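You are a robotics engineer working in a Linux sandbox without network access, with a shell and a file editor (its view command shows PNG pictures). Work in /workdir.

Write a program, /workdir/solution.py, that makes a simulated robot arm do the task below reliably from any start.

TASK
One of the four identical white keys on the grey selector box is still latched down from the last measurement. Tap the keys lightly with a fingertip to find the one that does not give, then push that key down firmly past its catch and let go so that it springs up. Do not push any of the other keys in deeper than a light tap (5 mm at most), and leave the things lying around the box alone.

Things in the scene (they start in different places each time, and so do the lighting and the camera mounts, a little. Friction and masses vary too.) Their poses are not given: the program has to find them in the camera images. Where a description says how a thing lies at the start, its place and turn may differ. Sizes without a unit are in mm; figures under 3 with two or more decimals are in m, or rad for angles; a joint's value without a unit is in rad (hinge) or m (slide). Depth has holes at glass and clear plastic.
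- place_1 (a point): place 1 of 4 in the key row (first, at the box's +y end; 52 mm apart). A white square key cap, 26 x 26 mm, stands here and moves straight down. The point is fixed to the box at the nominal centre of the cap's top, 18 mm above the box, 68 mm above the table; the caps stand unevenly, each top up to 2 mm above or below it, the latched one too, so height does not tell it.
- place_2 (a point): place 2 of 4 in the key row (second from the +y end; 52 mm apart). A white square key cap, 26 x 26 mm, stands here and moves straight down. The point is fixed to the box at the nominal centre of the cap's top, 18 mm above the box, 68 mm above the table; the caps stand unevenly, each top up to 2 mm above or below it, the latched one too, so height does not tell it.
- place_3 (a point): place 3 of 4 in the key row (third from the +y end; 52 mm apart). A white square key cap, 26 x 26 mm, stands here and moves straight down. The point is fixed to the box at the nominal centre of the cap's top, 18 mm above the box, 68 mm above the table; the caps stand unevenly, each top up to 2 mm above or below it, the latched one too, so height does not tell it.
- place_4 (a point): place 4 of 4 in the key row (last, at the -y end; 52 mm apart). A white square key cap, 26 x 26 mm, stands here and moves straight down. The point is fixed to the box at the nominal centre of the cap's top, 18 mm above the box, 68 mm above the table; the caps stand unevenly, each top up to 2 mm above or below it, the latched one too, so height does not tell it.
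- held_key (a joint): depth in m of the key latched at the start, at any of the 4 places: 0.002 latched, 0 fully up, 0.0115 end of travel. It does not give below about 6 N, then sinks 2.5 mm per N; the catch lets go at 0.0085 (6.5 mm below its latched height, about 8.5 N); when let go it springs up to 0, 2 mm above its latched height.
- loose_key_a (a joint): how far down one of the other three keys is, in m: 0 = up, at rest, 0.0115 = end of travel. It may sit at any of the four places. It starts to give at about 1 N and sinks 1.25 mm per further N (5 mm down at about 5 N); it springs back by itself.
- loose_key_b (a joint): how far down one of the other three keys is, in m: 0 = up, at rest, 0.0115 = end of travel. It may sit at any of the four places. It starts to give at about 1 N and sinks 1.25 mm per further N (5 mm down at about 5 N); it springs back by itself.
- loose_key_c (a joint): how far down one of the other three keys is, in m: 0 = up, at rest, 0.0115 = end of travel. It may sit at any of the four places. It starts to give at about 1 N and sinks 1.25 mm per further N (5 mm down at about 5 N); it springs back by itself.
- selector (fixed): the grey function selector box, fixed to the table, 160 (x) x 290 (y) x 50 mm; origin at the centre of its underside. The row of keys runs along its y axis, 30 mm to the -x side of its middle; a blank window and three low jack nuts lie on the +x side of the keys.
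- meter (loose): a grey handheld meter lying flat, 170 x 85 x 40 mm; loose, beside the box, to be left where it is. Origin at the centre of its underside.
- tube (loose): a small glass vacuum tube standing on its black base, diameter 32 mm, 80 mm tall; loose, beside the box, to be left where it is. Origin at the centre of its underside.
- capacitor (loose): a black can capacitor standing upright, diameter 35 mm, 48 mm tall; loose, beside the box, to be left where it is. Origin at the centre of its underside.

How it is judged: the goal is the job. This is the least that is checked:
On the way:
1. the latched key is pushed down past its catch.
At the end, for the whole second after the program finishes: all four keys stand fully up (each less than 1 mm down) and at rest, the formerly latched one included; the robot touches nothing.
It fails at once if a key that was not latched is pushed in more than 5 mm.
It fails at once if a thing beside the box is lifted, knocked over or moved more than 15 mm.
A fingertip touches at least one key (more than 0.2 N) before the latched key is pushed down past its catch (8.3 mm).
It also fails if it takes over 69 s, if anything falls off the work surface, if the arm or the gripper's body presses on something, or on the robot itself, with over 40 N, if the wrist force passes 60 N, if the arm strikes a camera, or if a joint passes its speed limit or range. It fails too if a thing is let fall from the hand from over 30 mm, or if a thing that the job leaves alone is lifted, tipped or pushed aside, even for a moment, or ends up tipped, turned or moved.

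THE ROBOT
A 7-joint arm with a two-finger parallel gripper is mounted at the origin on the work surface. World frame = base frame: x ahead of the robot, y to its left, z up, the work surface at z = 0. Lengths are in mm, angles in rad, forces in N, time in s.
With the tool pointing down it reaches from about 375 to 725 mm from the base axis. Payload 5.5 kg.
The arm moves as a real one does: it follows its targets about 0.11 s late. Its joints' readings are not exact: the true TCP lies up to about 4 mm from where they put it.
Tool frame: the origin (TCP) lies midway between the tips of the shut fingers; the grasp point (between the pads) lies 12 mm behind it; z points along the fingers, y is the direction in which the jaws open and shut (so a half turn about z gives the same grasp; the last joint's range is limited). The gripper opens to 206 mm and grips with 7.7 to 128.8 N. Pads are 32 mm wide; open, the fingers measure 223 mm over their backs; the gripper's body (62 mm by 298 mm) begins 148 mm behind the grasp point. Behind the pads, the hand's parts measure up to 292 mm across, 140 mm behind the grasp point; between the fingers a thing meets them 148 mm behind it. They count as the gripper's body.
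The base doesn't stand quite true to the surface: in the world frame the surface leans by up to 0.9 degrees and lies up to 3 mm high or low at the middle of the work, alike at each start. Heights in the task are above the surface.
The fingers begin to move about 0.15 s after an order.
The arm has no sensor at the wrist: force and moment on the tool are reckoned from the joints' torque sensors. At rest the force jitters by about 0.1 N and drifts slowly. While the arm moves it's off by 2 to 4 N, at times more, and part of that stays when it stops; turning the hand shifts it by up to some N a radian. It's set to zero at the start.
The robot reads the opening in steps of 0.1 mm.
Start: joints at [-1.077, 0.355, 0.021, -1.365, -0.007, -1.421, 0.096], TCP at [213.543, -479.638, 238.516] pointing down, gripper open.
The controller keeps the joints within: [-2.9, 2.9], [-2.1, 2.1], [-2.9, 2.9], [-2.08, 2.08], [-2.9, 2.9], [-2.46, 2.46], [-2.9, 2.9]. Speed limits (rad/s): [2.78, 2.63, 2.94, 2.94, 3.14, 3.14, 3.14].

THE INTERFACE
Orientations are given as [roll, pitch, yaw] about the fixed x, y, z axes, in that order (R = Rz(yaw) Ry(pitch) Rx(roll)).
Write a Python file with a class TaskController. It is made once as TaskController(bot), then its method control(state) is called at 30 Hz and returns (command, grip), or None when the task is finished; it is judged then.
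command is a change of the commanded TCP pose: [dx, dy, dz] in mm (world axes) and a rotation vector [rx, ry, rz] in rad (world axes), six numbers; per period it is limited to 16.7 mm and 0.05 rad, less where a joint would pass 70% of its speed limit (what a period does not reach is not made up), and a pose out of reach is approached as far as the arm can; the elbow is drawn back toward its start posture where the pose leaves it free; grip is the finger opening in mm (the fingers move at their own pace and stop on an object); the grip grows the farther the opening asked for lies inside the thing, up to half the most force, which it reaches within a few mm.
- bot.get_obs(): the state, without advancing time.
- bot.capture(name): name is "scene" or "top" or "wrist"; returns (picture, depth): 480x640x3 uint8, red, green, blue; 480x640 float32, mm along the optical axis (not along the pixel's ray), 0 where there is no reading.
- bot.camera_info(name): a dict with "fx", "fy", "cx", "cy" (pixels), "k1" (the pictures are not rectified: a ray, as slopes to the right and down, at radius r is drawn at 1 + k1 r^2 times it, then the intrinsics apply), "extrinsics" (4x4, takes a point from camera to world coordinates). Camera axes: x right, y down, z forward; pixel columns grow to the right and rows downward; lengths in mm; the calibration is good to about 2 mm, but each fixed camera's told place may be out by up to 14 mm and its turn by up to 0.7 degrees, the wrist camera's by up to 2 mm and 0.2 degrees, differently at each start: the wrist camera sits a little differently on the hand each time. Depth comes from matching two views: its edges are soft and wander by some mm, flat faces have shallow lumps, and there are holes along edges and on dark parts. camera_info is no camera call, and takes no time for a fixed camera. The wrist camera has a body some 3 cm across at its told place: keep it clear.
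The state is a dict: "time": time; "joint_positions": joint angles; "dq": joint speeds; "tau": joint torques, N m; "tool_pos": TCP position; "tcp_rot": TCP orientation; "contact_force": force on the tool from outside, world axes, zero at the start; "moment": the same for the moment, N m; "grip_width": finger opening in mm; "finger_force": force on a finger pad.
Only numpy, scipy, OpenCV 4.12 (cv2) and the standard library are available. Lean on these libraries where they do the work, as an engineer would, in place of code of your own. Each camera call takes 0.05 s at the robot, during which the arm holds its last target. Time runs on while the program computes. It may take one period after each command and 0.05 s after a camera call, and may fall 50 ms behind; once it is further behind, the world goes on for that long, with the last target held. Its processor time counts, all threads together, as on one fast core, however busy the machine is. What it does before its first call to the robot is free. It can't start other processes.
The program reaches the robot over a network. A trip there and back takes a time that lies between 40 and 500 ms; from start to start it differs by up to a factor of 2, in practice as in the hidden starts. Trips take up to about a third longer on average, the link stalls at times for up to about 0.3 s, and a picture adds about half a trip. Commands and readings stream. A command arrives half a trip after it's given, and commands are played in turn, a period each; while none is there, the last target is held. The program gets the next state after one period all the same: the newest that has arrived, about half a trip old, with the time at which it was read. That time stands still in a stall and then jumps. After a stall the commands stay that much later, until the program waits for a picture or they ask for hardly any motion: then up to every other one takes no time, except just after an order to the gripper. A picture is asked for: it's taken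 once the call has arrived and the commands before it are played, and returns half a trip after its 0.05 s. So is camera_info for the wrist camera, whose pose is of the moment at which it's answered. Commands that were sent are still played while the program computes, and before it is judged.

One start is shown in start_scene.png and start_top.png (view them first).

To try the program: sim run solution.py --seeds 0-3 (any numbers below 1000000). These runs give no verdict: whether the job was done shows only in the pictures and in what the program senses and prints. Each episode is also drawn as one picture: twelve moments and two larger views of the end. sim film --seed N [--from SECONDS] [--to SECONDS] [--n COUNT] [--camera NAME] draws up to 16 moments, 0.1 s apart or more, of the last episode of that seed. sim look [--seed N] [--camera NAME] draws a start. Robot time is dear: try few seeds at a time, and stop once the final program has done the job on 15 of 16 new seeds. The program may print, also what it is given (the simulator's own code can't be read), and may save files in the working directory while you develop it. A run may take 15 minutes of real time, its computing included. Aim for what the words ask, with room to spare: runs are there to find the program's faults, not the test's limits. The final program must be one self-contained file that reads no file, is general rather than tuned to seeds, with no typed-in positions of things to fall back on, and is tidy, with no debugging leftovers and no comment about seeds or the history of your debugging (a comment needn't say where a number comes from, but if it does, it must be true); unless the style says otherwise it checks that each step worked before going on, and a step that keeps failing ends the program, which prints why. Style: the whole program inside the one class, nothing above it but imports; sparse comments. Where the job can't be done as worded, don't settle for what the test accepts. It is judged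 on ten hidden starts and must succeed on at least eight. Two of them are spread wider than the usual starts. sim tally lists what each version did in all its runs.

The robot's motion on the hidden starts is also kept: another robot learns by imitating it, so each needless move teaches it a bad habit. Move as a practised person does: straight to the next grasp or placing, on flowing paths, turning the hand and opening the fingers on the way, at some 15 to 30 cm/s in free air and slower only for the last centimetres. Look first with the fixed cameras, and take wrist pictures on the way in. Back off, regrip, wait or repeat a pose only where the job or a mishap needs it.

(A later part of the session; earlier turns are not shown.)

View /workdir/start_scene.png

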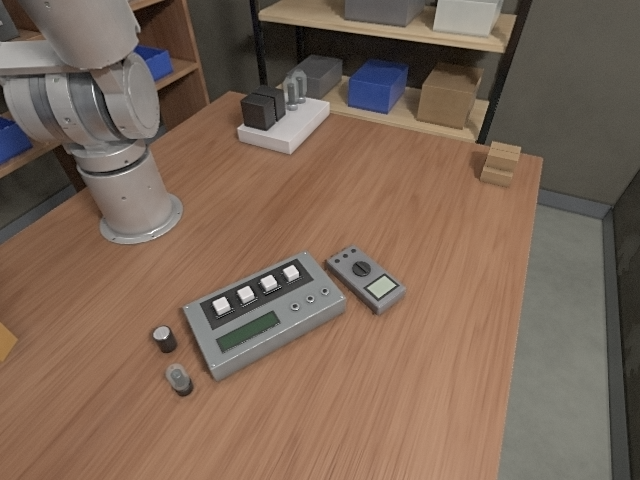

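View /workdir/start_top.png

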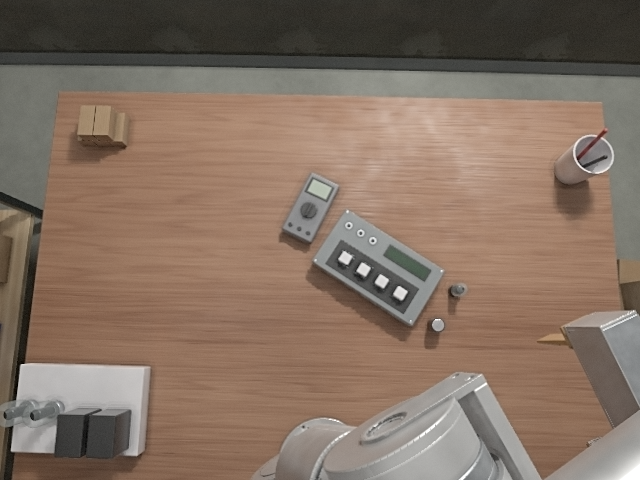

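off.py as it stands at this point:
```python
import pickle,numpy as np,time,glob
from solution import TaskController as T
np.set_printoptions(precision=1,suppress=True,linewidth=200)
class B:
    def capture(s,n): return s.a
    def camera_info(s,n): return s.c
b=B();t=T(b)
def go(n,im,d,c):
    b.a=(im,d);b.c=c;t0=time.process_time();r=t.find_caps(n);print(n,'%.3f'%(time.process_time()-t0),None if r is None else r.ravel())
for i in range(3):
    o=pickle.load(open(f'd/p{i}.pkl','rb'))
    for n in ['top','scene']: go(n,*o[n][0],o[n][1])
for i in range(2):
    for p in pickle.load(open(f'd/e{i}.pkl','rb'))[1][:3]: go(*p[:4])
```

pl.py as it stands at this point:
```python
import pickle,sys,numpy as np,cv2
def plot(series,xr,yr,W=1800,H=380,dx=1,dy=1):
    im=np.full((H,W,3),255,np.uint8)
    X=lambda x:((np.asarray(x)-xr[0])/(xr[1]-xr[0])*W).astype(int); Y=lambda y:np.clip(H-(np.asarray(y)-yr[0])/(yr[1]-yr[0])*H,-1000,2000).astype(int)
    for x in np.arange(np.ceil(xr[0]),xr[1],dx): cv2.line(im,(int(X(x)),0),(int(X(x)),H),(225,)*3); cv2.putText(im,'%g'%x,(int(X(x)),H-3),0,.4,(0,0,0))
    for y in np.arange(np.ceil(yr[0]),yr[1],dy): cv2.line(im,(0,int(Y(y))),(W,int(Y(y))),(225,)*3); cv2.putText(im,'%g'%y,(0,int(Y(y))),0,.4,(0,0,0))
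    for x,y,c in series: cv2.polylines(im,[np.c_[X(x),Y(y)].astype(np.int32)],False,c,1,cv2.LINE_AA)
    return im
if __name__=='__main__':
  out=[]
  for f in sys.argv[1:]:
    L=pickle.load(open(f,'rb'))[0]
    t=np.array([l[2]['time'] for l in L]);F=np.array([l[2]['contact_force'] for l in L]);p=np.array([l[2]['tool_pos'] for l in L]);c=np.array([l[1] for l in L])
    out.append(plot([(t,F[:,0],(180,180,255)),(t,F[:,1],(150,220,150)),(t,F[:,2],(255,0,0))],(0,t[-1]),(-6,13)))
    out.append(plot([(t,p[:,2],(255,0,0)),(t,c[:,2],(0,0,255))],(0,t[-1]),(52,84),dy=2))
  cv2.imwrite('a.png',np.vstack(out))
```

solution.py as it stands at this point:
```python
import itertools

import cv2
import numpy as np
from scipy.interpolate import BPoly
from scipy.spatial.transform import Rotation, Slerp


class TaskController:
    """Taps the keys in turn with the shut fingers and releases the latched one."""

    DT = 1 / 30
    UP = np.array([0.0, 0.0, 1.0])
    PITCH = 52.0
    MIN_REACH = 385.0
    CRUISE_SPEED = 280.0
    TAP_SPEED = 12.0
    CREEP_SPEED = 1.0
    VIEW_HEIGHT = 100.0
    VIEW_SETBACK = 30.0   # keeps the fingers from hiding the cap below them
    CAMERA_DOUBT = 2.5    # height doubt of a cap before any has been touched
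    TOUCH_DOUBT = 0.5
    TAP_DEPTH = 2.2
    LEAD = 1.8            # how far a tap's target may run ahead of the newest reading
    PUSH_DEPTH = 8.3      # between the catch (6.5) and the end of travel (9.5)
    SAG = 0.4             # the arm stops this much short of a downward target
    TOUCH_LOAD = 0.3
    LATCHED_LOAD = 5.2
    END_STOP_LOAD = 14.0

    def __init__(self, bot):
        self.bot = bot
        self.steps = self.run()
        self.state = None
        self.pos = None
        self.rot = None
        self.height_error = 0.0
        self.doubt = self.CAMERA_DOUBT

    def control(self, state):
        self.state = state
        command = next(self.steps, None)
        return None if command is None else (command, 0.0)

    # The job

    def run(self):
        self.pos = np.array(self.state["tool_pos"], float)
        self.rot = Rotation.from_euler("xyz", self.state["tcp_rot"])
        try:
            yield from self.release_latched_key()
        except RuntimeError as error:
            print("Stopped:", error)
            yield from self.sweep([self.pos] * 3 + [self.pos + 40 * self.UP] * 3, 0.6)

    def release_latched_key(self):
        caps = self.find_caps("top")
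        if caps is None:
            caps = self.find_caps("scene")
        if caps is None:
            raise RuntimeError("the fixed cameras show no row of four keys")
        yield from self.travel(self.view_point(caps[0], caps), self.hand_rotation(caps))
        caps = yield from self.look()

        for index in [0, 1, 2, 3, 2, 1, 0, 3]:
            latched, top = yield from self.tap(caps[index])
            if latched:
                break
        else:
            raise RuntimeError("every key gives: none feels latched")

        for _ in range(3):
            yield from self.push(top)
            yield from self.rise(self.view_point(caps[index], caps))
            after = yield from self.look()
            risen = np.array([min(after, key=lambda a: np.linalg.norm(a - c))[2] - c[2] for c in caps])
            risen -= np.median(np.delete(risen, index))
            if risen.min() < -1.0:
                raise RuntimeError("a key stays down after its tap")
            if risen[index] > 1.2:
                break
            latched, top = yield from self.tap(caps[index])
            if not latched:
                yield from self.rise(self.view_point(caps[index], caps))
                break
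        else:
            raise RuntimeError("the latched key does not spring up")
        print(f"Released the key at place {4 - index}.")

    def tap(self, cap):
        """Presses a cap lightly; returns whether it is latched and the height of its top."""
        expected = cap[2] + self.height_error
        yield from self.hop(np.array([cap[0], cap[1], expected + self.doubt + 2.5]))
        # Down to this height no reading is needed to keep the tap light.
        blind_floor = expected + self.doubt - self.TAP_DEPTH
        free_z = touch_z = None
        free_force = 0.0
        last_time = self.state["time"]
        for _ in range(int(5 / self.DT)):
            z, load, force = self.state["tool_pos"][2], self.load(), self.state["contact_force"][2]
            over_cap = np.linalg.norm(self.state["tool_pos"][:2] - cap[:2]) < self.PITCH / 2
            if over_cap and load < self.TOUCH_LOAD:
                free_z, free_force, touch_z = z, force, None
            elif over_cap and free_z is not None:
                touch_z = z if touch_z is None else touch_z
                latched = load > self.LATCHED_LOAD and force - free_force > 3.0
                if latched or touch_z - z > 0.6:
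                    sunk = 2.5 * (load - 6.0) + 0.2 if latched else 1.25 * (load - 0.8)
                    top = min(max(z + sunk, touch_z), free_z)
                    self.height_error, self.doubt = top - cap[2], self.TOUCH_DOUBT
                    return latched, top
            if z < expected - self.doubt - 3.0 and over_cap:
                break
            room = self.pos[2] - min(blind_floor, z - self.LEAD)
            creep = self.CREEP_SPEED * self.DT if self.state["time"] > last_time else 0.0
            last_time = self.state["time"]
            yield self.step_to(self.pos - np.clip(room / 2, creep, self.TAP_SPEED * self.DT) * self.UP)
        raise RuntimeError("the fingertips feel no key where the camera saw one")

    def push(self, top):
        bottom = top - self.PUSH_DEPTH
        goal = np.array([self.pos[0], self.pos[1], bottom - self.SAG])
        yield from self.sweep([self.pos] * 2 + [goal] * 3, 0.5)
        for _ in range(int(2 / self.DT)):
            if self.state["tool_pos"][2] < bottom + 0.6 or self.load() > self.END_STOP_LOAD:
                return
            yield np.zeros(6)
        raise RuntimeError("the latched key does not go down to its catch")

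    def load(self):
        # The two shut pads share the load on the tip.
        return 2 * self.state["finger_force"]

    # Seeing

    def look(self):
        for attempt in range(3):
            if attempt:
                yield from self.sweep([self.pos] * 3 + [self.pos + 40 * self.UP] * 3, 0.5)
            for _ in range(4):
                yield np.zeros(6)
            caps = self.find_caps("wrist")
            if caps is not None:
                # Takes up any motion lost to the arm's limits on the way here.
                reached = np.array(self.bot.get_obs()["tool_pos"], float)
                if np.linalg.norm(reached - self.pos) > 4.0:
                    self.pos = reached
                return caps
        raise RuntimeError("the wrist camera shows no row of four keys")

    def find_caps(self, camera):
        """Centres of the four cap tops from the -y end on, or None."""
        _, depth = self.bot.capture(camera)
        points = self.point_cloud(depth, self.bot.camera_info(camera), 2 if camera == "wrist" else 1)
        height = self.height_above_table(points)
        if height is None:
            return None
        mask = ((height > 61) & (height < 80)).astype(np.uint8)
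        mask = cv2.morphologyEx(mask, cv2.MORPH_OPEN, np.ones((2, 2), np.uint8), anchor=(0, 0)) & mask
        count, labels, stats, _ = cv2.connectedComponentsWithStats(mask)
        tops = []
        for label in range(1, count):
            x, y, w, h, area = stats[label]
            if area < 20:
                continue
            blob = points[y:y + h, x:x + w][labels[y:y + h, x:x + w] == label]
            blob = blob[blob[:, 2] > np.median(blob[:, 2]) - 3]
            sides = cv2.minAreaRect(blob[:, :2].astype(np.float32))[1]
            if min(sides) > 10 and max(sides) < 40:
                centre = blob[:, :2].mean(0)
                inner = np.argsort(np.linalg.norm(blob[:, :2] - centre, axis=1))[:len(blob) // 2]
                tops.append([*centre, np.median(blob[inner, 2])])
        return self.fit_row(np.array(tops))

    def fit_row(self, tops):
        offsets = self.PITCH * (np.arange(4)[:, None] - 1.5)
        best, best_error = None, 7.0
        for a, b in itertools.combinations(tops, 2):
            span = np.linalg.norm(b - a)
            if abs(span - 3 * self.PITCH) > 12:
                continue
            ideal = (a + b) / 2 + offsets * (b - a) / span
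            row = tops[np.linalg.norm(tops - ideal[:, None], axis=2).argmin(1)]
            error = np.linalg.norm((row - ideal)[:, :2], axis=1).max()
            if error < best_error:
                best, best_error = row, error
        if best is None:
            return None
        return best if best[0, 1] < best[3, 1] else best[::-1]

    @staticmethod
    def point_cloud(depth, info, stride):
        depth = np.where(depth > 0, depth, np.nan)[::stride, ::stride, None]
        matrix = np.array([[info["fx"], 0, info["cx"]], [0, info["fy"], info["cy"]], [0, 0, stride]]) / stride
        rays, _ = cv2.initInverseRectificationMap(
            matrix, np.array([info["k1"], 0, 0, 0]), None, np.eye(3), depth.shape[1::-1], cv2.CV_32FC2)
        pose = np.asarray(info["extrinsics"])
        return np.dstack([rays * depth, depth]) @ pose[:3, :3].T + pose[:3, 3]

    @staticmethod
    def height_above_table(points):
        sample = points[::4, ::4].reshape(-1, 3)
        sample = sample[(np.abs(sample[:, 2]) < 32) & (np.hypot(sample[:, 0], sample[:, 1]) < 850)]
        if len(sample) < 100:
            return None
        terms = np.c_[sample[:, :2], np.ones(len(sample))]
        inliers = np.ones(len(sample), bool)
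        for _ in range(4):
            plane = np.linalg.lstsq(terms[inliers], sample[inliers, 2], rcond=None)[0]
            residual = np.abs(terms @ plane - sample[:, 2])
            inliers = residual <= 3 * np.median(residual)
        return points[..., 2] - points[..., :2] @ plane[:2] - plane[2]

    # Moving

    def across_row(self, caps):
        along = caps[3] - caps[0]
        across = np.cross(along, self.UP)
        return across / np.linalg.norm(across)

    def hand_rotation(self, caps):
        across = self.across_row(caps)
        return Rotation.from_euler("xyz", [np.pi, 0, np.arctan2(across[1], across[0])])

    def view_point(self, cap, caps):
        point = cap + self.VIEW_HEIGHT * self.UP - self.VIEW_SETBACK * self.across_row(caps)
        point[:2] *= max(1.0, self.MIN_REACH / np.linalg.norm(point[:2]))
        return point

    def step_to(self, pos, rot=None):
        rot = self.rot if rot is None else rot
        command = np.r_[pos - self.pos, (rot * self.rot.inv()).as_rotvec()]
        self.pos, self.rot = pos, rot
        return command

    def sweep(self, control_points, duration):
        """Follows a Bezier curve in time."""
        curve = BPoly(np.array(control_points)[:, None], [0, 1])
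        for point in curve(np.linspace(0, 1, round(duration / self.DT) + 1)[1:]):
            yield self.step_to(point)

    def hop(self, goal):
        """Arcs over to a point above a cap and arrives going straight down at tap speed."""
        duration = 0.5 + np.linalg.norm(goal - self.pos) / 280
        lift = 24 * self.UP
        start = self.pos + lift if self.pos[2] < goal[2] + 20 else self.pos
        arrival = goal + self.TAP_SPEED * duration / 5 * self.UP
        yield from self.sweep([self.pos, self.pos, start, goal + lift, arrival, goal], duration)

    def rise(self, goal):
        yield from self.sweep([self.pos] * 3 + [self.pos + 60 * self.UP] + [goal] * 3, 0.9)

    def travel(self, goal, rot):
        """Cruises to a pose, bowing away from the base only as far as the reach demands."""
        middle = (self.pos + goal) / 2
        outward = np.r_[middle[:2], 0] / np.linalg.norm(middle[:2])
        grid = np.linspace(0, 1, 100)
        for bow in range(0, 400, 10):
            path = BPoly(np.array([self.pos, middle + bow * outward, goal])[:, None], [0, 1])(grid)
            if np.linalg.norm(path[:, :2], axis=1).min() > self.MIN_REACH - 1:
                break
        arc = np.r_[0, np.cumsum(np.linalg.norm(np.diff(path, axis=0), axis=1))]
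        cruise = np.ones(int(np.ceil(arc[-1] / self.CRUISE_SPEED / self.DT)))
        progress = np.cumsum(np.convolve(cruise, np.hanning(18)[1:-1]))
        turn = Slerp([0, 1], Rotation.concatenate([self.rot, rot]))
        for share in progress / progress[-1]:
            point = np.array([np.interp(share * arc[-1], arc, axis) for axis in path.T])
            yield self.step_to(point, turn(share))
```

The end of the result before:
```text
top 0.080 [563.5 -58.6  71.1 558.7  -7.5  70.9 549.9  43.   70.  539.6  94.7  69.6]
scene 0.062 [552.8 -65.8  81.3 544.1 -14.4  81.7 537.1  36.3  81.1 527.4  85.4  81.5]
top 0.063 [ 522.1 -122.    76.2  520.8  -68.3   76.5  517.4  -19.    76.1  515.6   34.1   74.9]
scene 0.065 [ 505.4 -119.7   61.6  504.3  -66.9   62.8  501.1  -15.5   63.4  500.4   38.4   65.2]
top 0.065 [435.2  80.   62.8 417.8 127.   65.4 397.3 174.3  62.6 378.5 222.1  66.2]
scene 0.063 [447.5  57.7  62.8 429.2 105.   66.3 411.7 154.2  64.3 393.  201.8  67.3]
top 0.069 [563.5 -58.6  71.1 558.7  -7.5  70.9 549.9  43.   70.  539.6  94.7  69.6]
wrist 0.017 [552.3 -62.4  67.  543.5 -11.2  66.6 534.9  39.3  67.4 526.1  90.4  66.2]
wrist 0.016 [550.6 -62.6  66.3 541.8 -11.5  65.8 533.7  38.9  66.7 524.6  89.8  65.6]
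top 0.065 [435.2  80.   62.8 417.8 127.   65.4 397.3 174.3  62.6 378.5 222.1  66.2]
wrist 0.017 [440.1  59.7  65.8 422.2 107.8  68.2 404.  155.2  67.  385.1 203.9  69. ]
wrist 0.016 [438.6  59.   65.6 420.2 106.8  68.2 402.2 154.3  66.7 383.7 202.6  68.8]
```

```bash
cd /workdir; sed -i 's/np.ones((2, 2), np.uint8), anchor=(0, 0)) & mask/np.ones((3, 3), np.uint8))/' solution.py; OPENBLAS_NUM_THREADS=1 python3 off.py | cut -c1-60
cat > tail.txt <<'E'

import pickle, time as _t
_Base = TaskController
class TaskController(_Base):
    def __init__(s, bot):
        super().__init__(bot); s.log=[]; s.tag=''; s.peak={}; s.n=0
    def control(s, st):
        c = super().control(st)
        s.log.append((s.tag, s.pos.copy(), st))
        s.peak[s.n]=max(s.peak.get(s.n,0), 2*st['finger_force'])
        if c is None:
            print('peak loads', {k: round(v,2) for k,v in s.peak.items()})
            name='/workdir/d/r%d.pkl'%(_t.time()*1000); print(name)
            pickle.dump((s.log,), open(name,'wb'))
        return c
    def find_caps(s, cam):
        r = super().find_caps(cam); print(cam, None if r is None else np.round(r,1).tolist()); return r
    def tap(s, cap):
        r = yield from super().tap(cap); print('tap', round(s.state['time'],1), r[0], 'err %.2f'%s.height_error); return r
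    def step_to(s, p, r=None):
        if s.state['finger_force']==0 and s.peak.get(s.n,0)>0: s.n+=1
        return super().step_to(p, r)
E
cat solution.py tail.txt > dev.py; sim run dev.py --seeds 0-2; python3 pl.py d/r*.pkl; python3 -c "
import cv2;a=cv2.imread('a.png');cv2.imwrite('a.png',cv2.resize(a,None,fx=.8,fy=.8,interpolation=cv2.INTER_AREA))"
```

View /workdir/a.png

```text
top 0.066 [563.6 -59.1  71.1 558.2  -8.2  70.9 549.3  42.5  
scene 0.061 [553.  -65.5  81.4 544.7 -14.3  81.7 537.9  36.3
top 0.063 [ 521.2 -123.    76.5  520.5  -68.8   76.5  515.8 
scene 0.064 [ 506.3 -120.    61.5  505.5  -67.2   62.7  501.
top 0.060 [434.2  79.3  62.9 417.  126.1  65.3 396.4 173.7  
scene 0.060 [448.5  57.6  62.7 430.1 104.9  66.2 412.5 154.3
top 0.062 [563.6 -59.1  71.1 558.2  -8.2  70.9 549.3  42.5  
wrist 0.016 [551.8 -62.8  67.  543.3 -11.6  66.6 534.6  38.9
wrist 0.015 [550.3 -63.   66.3 541.7 -12.   65.8 533.3  38.7
top 0.062 [434.2  79.3  62.9 417.  126.1  65.3 396.4 173.7  
wrist 0.017 [439.8  59.   65.8 421.9 107.2  68.3 403.4 154.9
wrist 0.015 [438.4  58.4  65.7 420.  106.3  68.2 401.8 154.1
seed 0: ran (9.57 s, 0.07 s of it while the program computed)
  peaks (forces smoothed over 0.04 s; joint_speed as a share of its limit): {'wrist_N': 12.35, 'joint_speed': 0.16}
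  printed:
    top [[563.6, -59.1, 71.1], [558.2, -8.2, 70.9], [549.3, 42.5, 70.0], [538.5, 94.0, 69.5]]
    wrist [[549.2, -65.2, 66.5], [541.1, -14.0, 65.8], [533.0, 36.4, 66.8], [524.1, 87.6, 65.7]]
    tap 4.9 False err 0.50
    tap 6.2 True err 0.53
    wrist [[549.9, -62.4, 66.4], [541.0, -11.6, 68.0], [532.6, 39.1, 66.8], [523.8, 89.9, 65.9]]
    Released the key at place 3.
    peak loads {0: 2.45, 1: 8.95, 2: 0}
    /workdir/d/r1799221322117.pkl
seed 1: ran (12.63 s, 0.07 s of it while the program computed)
  peaks (forces smoothed over 0.04 s; joint_speed as a share of its limit): {'wrist_N': 11.53, 'joint_speed': 0.19}
  printed:
    top [[434.2, 79.3, 62.9], [417.0, 126.1, 65.3], [396.4, 173.7, 62.7], [377.9, 221.3, 66.2]]
    wrist [[438.1, 56.0, 64.8], [420.4, 104.6, 67.5], [402.3, 153.0, 66.0], [383.6, 200.7, 68.1]]
    tap 5.1 False err 1.32
    tap 6.4 False err 1.07
    tap 7.7 False err 1.04
    tap 9.1 True err 0.93
    wrist [[437.7, 57.9, 66.3], [419.5, 105.7, 68.8], [401.3, 154.1, 67.3], [383.8, 201.5, 71.1]]
    Released the key at place 1.
    peak loads {0: 1.83, 1: 2.04, 2: 2.32, 3: 8.78, 4: 0}
    /workdir/d/r1799221323878.pkl
seed 2: ran (10.91 s, 0.08 s of it while the program computed)
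  peaks (forces smoothed over 0.04 s; joint_speed as a share of its limit): {'wrist_N': 11.16, 'joint_speed': 0.16}
  printed:
    top [[521.2, -123.0, 76.5], [520.5, -68.8, 76.5], [515.8, -19.8, 76.2], [515.5, 32.6, 75.0]]
    wrist [[504.6, -129.8, 65.0], [502.7, -78.2, 65.9], [500.6, -26.9, 65.1], [498.7, 24.2, 65.4]]
    tap 4.7 False err 1.15
    tap 6.0 False err 0.87
    tap 7.3 True err 0.81
    wrist [[504.4, -127.6, 65.7], [502.3, -75.4, 66.3], [500.6, -24.3, 67.4], [498.6, 27.7, 65.9]]
    Released the key at place 2.
    peak loads {0: 1.87, 1: 2.08, 2: 8.95, 3: 0}
    /workdir/d/r1799221323452.pkl
seed 0 drawn, picture: /workdir/pics/film_8_0.png
seed 1 drawn, picture: /workdir/pics/film_8_1.png
seed 2 drawn, picture: /workdir/pics/film_8_2.png
3 run
```

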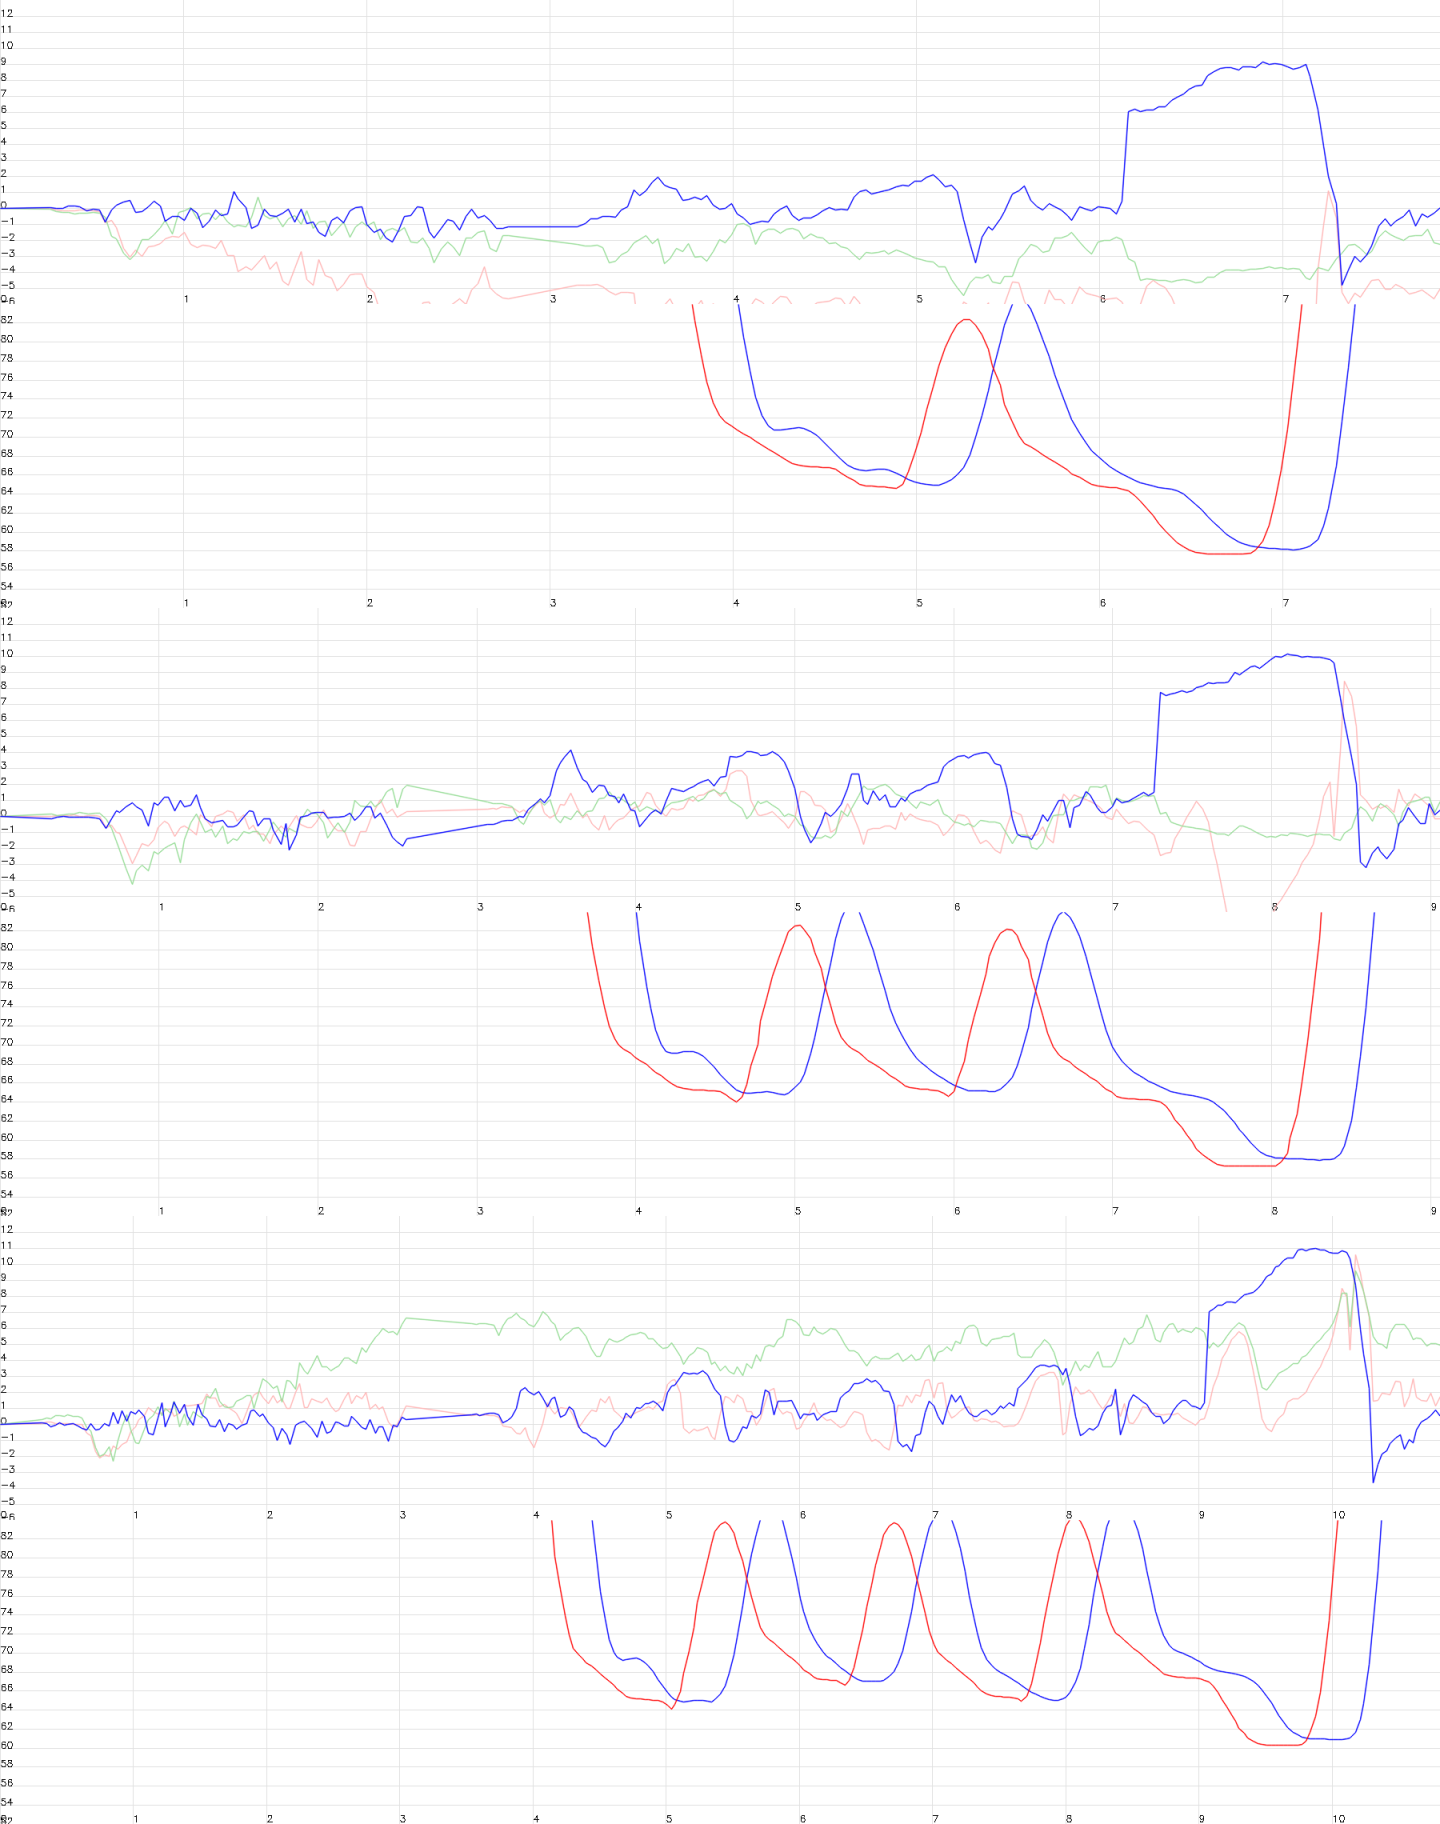

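```bash
cd /workdir; python3 - <<'E'
s=open('solution.py').read()
def rep(a,b):
    global s
    assert s.count(a)==1,a
    s=s.replace(a,b)
a=s.index("        free_z = touch_z = None"); b=s.index("        raise RuntimeError(\"the fingertips feel")
s=s[:a]+'''        free_z, free_force, touch_z = self.pos[2], self.state["contact_force"][2], None
        last_time = self.state["time"]
        for _ in range(int(5 / self.DT)):
            z, load, force = self.state["tool_pos"][2], self.load(), self.state["contact_force"][2]
            floor, creep = blind_floor, 0.0
            # Readings come late: they may still be of the cap before.
            if self.is_over(self.state["tool_pos"], cap):
                if load < self.TOUCH_LOAD:
                    free_z, free_force, touch_z = z, force, None
                else:
                    touch_z = z if touch_z is None else touch_z
                    latched = load > self.LATCHED_LOAD and force - free_force > 3.0
                    if latched or touch_z - z > self.GIVE:
                        sunk = 2.5 * (load - 6.0) + 0.2 if latched else self.loose_depth(load)
                        top = max(min(z + sunk, free_z), touch_z)
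                        self.height_error, self.doubt = top - cap[2], self.TOUCH_DOUBT
                        return latched, top
                if touch_z is None and z < expected - self.doubt - 3.0:
                    break
                floor = min(blind_floor, z - self.LEAD)
                if self.state["time"] > last_time:
                    creep = self.CREEP_SPEED * self.DT
            last_time = self.state["time"]
            step = np.clip((self.pos[2] - floor) / 2, creep, self.TAP_SPEED * self.DT)
            yield self.step_to(self.pos - step * self.UP)
'''+s[b:]
rep('''    PUSH_DEPTH =''','''    GIVE = 0.6            # travel under a light load that shows a key is loose
    PUSH_DEPTH =''')
rep('''        return 2 * self.state["finger_force"]
''','''        return 2 * self.state["finger_force"]

    @staticmethod
    def loose_depth(load):
        return max(0.0, 1.25 * (load - 0.8))

    def is_over(self, pos, cap):
        return np.linalg.norm(pos[:2] - cap[:2]) < self.PITCH / 2
''')
rep('''        self.state = state
        command''','''        self.state = state
        self.loads.append((state["tool_pos"], self.load()))
        command''')
rep('''        self.height_error = 0.0
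''','''        self.loads = []
        self.height_error = 0.0
''')
rep('''        print(f"Released the key at place {4 - index}.")
''','''        heaviest = max(load for pos, load in self.loads if not self.is_over(pos, caps[index]))
        print(f"Released the key at place {4 - index}: it rose {risen[index]:.1f} mm. "
              f"The others went in about {self.loose_depth(heaviest):.1f} mm at most.")
''')
rep('''        for index in [0, 1, 2, 3, 2, 1, 0, 3]:''','''        # Along the row, and once more if no key felt latched.
        for index in [0, 1, 2, 3, 2, 1, 0, 3]:''')
rep('''        points = self.point_cloud(depth, self.bot.camera_info(camera), 2 if camera == "wrist" else 1)
''','''        hand_at_picture = self.hand_pose()
        info = dict(self.bot.camera_info(camera))
        if camera == "wrist":
            # The hand may settle a little between the picture and the told pose.
            info["extrinsics"] = hand_at_picture @ np.linalg.inv(self.hand_pose()) @ info["extrinsics"]
        points = self.point_cloud(depth, info, 2 if camera == "wrist" else 1)
''')
rep('''    def fit_row(self''','''    def hand_pose(self):
        state = self.bot.get_obs()
        pose = np.eye(4)
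        pose[:3, :3] = Rotation.from_euler("xyz", state["tcp_rot"]).as_matrix()
        pose[:3, 3] = state["tool_pos"]
        return pose

    def fit_row(self''')
rep('''np.array(self.bot.get_obs()["tool_pos"], float)''','''self.hand_pose()[:3, 3]''')
rep('''        duration = 0.5 + np.linalg.norm(goal - self.pos) / 280
        lift = 24 * self.UP
        start = self.pos + lift if self.pos[2] < goal[2] + 20 else self.pos
        arrival = goal + self.TAP_SPEED * duration / 5 * self.UP
        yield from self.sweep([self.pos, self.pos, start, goal + lift, arrival, goal], duration)
''','''        duration = 0.4 + np.linalg.norm(goal - self.pos) / 170
        if self.pos[2] < goal[2] + 20:
            arc = [self.pos + 22 * self.UP, goal + 22 * self.UP]
        else:
            arc = [self.pos * 0.6 + goal * 0.4, goal + 10 * self.UP]
        arrival = goal + self.TAP_SPEED * duration / 5 * self.UP
        yield from self.sweep([self.pos, self.pos, *arc, arrival, goal], duration)
''')
rep("np.hanning(18)","np.hanning(22)")
open('solution.py','w').write(s)
E
rm d/r*.pkl; cat solution.py tail.txt > dev.py; sim run dev.py --seeds 3-6; python3 pl.py $(ls d/r*.pkl | head -3); python3 -c "
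import cv2;a=cv2.imread('a.png');cv2.imwrite('a.png',cv2.resize(a,None,fx=.7,fy=.7,interpolation=cv2.INTER_AREA))"
```

View /workdir/a.png

```text
seed 3: ran (10.19 s, 0.08 s of it while the program computed)
  peaks (forces smoothed over 0.04 s; joint_speed as a share of its limit): {'wrist_N': 12.1, 'joint_speed': 0.16}
  printed:
    top [[539.2, -90.1, 73.2], [531.3, -38.0, 72.5], [524.3, 13.8, 72.9], [517.0, 64.9, 70.2]]
    wrist [[532.8, -84.1, 66.6], [525.7, -33.0, 66.0], [518.3, 17.7, 67.1], [510.8, 69.1, 66.3]]
    tap 5.3 False err 0.44
    tap 6.6 True err 0.39
    wrist [[531.7, -82.6, 66.5], [525.3, -31.5, 67.9], [517.3, 19.2, 67.1], [509.9, 70.4, 66.2]]
    Released the key at place 3: it rose 2.0 mm. The others went in about 2.2 mm at most.
    peak loads {0: 2.57, 1: 8.91, 2: 0}
    /workdir/d/r1799221366598.pkl
seed 4: ran (12.82 s, 0.08 s of it while the program computed)
  peaks (forces smoothed over 0.04 s; joint_speed as a share of its limit): {'wrist_N': 11.01, 'joint_speed': 0.17}
  printed:
    top [[538.3, -21.9, 54.3], [552.0, 29.4, 56.8], [564.0, 80.2, 53.6], [574.4, 129.7, 54.4]]
    wrist [[542.2, -24.9, 62.1], [555.3, 24.7, 64.8], [567.4, 74.0, 63.7], [579.7, 124.4, 64.5]]
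    tap 5.0 False err 2.57
    tap 6.5 False err 2.74
    tap 8.0 True err 2.61
    wrist None
    wrist [[541.2, -23.1, 60.9], [554.0, 26.7, 64.1], [566.3, 76.4, 64.6], [579.0, 127.1, 63.5]]
    Released the key at place 2: it rose 2.0 mm. The others went in about 2.4 mm at most.
    peak loads {0: 2.47, 1: 2.69, 2: 8.73, 3: 0}
    /workdir/d/r1799221368021.pkl
seed 5: ran (8.57 s, 0.08 s of it while the program computed)
  peaks (forces smoothed over 0.04 s; joint_speed as a share of its limit): {'wrist_N': 10.04, 'joint_speed': 0.18}
  printed:
    top [[573.8, -3.8, 61.3], [597.7, 39.1, 60.6], [625.2, 83.2, 61.3], [650.8, 129.2, 59.8]]
    wrist [[569.1, -8.2, 64.6], [594.8, 35.8, 65.1], [620.9, 79.7, 64.4], [646.7, 124.6, 64.8]]
    tap 5.2 True err 0.85
    wrist [[568.8, -6.7, 66.7], [594.7, 36.8, 64.9], [621.0, 81.3, 64.3], [646.8, 125.9, 64.9]]
    Released the key at place 4: it rose 2.1 mm. The others went in about 0.0 mm at most.
    peak loads {0: 9.09, 1: 0}
    /workdir/d/r1799221365725.pkl
seed 6: ran (11.32 s, 0.08 s of it while the program computed)
  peaks (forces smoothed over 0.04 s; joint_speed as a share of its limit): {'wrist_N': 9.83, 'joint_speed': 0.15}
  printed:
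    top [[656.2, -185.3, 67.5], [644.8, -134.6, 70.3], [637.4, -82.2, 68.4], [631.3, -31.4, 69.5]]
    wrist [[652.3, -185.6, 62.2], [644.8, -134.4, 65.4], [636.4, -83.4, 65.1], [629.4, -32.0, 66.6]]
    tap 4.9 False err 0.27
    tap 6.2 False err 0.28
    tap 7.6 True err -0.02
    wrist [[651.8, -184.4, 61.4], [644.6, -133.1, 65.0], [636.7, -82.0, 66.3], [629.1, -30.9, 65.6]]
    Released the key at place 2: it rose 2.1 mm. The others went in about 2.2 mm at most.
    peak loads {0: 2.59, 1: 2.23, 2: 8.78, 3: 0}
    /workdir/d/r1799221367404.pkl
seed 3 drawn, picture: /workdir/pics/film_12_3.png
seed 4 drawn, picture: /workdir/pics/film_12_4.png
seed 5 drawn, picture: /workdir/pics/film_12_5.png
seed 6 drawn, picture: /workdir/pics/film_12_6.png
4 run
```

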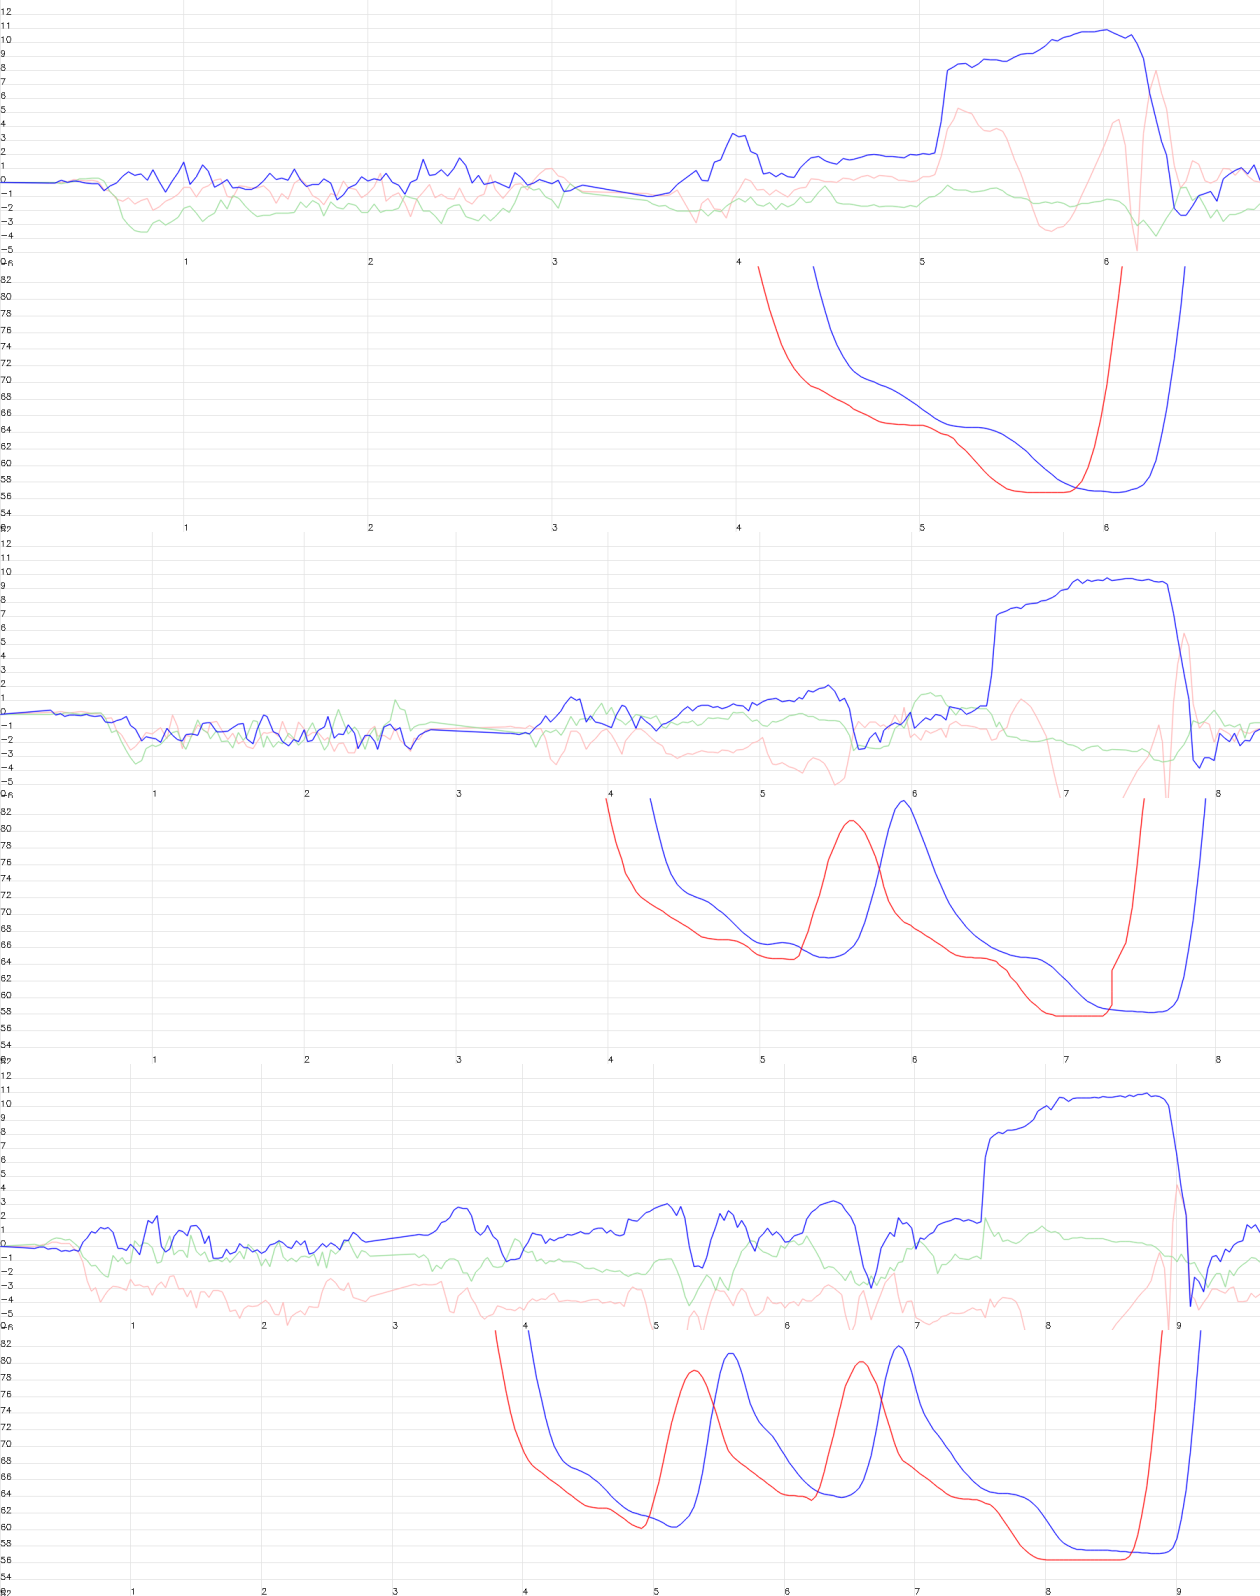

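```bash
cd /workdir; cat >> tail.txt <<'E'
    def point_cloud(s, depth, info, stride):
        pickle.dump((depth, info, stride), open('/workdir/d/c%d.pkl'%(_t.time()*1000),'wb')); return _Base.point_cloud(depth, info, stride)
E
cat solution.py tail.txt > dev.py; sim run dev.py --seeds 4
cat > an3.py <<'E'
import pickle,glob,numpy as np,cv2
from solution import TaskController as T
o=[]
for f in sorted(glob.glob('d/c*.pkl'))[1:]:
    P=T.point_cloud(*pickle.load(open(f,'rb')));h=T.height_above_table(P)
    print(f,None if h is None else np.nanpercentile((P[...,2]-h),[1,50,99]))
    h=P[...,2] if h is None else h
    o.append(cv2.resize(cv2.applyColorMap(np.clip(np.nan_to_num(h+10)*2.8,0,255).astype(np.uint8),cv2.COLORMAP_JET),None,fx=2,fy=2))
cv2.imwrite('a.png',np.hstack(o))
E
python3 an3.py
```

View /workdir/a.png

View /workdir/pics/film_12_4.png

```text
seed 4: ran (12.82 s, 0.08 s of it while the program computed)
  peaks (forces smoothed over 0.04 s; joint_speed as a share of its limit): {'wrist_N': 11.01, 'joint_speed': 0.17}
  printed:
    top [[538.3, -21.9, 54.3], [552.0, 29.4, 56.8], [564.0, 80.2, 53.6], [574.4, 129.7, 54.4]]
    wrist [[542.2, -24.9, 62.1], [555.3, 24.7, 64.8], [567.4, 74.0, 63.7], [579.7, 124.4, 64.5]]
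    tap 5.0 False err 2.57
    tap 6.5 False err 2.74
    tap 8.0 True err 2.61
    wrist None
    wrist [[541.2, -23.1, 60.9], [554.0, 26.7, 64.1], [566.3, 76.4, 64.6], [579.0, 127.1, 63.5]]
    Released the key at place 2: it rose 2.0 mm. The others went in about 2.4 mm at most.
    peak loads {0: 2.47, 1: 2.69, 2: 8.73, 3: 0}
    /workdir/d/r1799221380829.pkl
seed 4 drawn, picture: /workdir/pics/film_13_4.png
1 run
d/c1799221380726.pkl [-7.8086408  -4.69744716 -1.88011242]
d/c1799221380787.pkl [-8.40582493  0.88294748 11.08686445]
d/c1799221380812.pkl [-9.78680362 -5.9915895  -2.50043356]
```

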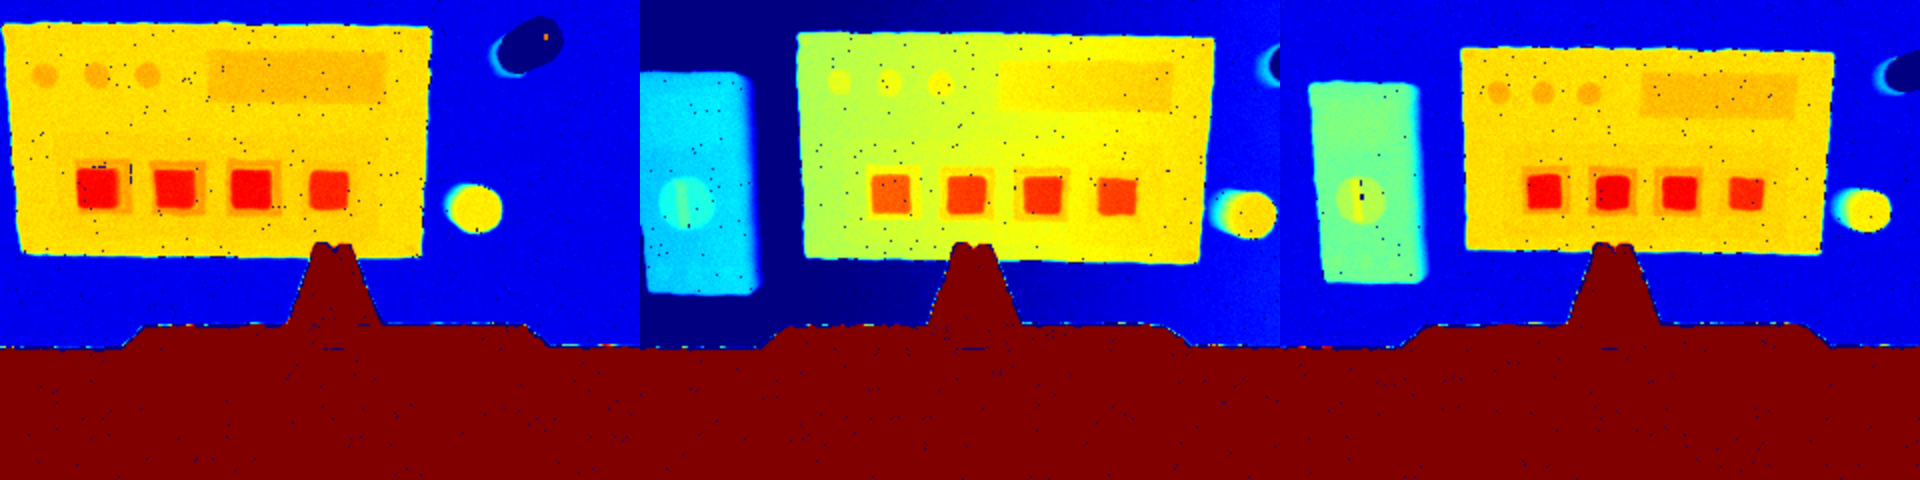

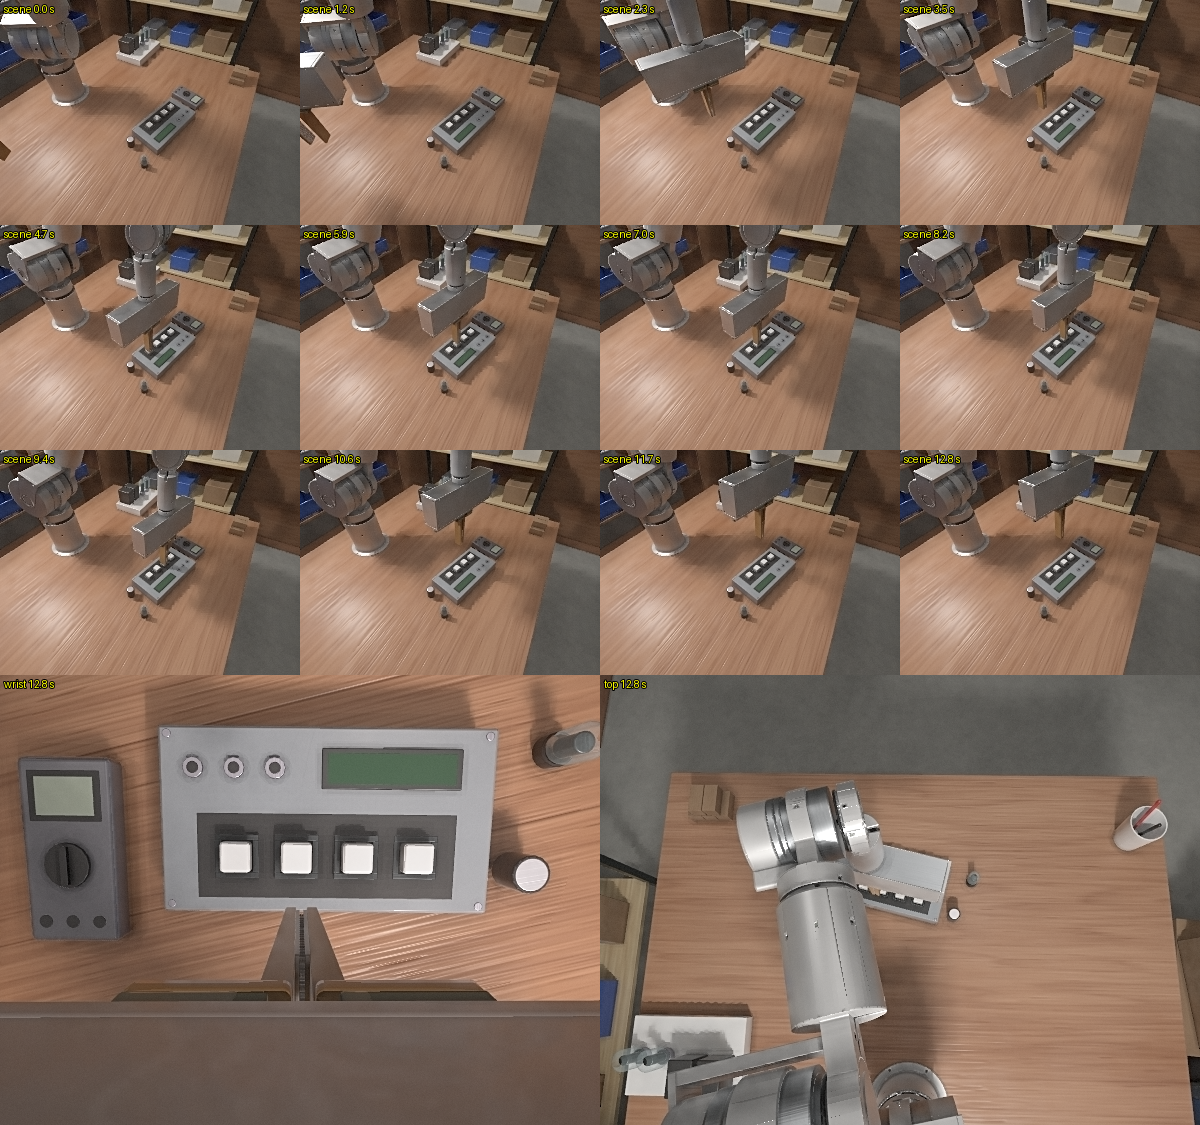

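```bash
cd /workdir; python3 - <<'E'
s=open('solution.py').read()
s=s.replace("inliers = np.ones(len(sample), bool)","inliers = np.abs(sample[:, 2] - np.median(sample[:, 2])) < 10")
s=s.replace("CAMERA_DOUBT = 2.5 ","CAMERA_DOUBT = 3.2 ")
open('solution.py','w').write(s)
E
python3 an3.py; sed -i 's/^class B:/class B:\n    def get_obs(s): return dict(tcp_rot=[0,0,0],tool_pos=[0,0,0])/' off.py; python3 off.py | cut -c1-70; sim run solution.py --seeds 100-107
```

```text
d/c1799221380726.pkl [-7.81869784 -4.7014152  -1.87644631]
d/c1799221380787.pkl [-8.44695489 -5.15202419 -2.14571094]
d/c1799221380812.pkl [-9.79684643 -5.99549773 -2.49964496]
top 0.068 [563.6 -59.1  71.1 558.2  -8.2  70.9 549.3  42.5  70.  538.5
scene 0.061 [553.  -65.5  81.4 544.7 -14.3  81.7 537.9  36.3  81.  528
top 0.063 [ 521.2 -123.    76.5  520.5  -68.8   76.5  515.8  -19.8   7
scene 0.064 [ 506.3 -120.    61.5  505.5  -67.2   62.7  501.9  -15.2  
top 0.063 [434.2  79.3  62.9 417.  126.1  65.3 396.4 173.7  62.7 377.9
scene 0.063 [448.5  57.6  62.7 430.1 104.9  66.2 412.5 154.3  64.2 393
top 0.066 [563.6 -59.1  71.1 558.2  -8.2  70.9 549.3  42.5  70.  538.5
wrist 0.018 [551.8 -62.8  67.  543.3 -11.6  66.6 534.6  38.9  67.4 525
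wrist 0.016 [550.3 -63.   66.3 541.7 -12.   65.8 533.3  38.7  66.7 524
top 0.063 [434.2  79.3  62.9 417.  126.1  65.3 396.4 173.7  62.7 377.9
wrist 0.017 [439.8  59.   65.8 421.9 107.2  68.3 403.4 154.9  67.  384
wrist 0.016 [438.4  58.4  65.7 420.  106.3  68.2 401.8 154.1  66.7 383
seed 100: ran (9.37 s, 0.08 s of it while the program computed)
  peaks (forces smoothed over 0.04 s; joint_speed as a share of its limit): {'wrist_N': 11.99, 'joint_speed': 0.19}
  printed:
    Released the key at place 3: it rose 1.7 mm. The others went in about 1.2 mm at most.
seed 101: ran (11.52 s, 0.09 s of it while the program computed)
  peaks (forces smoothed over 0.04 s; joint_speed as a share of its limit): {'wrist_N': 12.11, 'joint_speed': 0.16}
  printed:
    Released the key at place 3: it rose 1.4 mm. The others went in about 1.7 mm at most.
seed 102: ran (8.65 s, 0.09 s of it while the program computed)
  peaks (forces smoothed over 0.04 s; joint_speed as a share of its limit): {'wrist_N': 9.98, 'joint_speed': 0.17}
  printed:
    Released the key at place 4: it rose 1.8 mm. The others went in about 0.0 mm at most.
seed 103: ran (8.13 s, 0.09 s of it while the program computed)
  peaks (forces smoothed over 0.04 s; joint_speed as a share of its limit): {'wrist_N': 11.5, 'joint_speed': 0.15}
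  printed:
    Released the key at place 4: it rose 2.1 mm. The others went in about 0.0 mm at most.
seed 104: ran (13.47 s, 0.07 s of it while the program computed)
  peaks (forces smoothed over 0.04 s; joint_speed as a share of its limit): {'wrist_N': 11.74, 'joint_speed': 0.19}
  printed:
    Released the key at place 1: it rose 1.9 mm. The others went in about 1.8 mm at most.
seed 105: ran (14.1 s, 0.07 s of it while the program computed)
  peaks (forces smoothed over 0.04 s; joint_speed as a share of its limit): {'wrist_N': 9.89, 'joint_speed': 0.19}
  printed:
    Released the key at place 1: it rose 2.2 mm. The others went in about 1.8 mm at most.
seed 106: ran (9.71 s, 0.07 s of it while the program computed)
  peaks (forces smoothed over 0.04 s; joint_speed as a share of its limit): {'wrist_N': 13.08, 'joint_speed': 0.15}
  printed:
    Released the key at place 4: it rose 2.0 mm. The others went in about 0.0 mm at most.
seed 107: ran (10.19 s, 0.08 s of it while the program computed)
  peaks (forces smoothed over 0.04 s; joint_speed as a share of its limit): {'wrist_N': 11.54, 'joint_speed': 0.16}
  printed:
    Released the key at place 3: it rose 2.2 mm. The others went in about 2.2 mm at most.
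seed 100 drawn, picture: /workdir/pics/film_21_100.png
seed 101 drawn, picture: /workdir/pics/film_21_101.png
seed 102 drawn, picture: /workdir/pics/film_21_102.png
seed 103 drawn, picture: /workdir/pics/film_21_103.png
seed 104 drawn, picture: /workdir/pics/film_21_104.png
seed 105 drawn, picture: /workdir/pics/film_21_105.png
seed 106 drawn, picture: /workdir/pics/film_21_106.png
seed 107 drawn, picture: /workdir/pics/film_21_107.png
8 run
```

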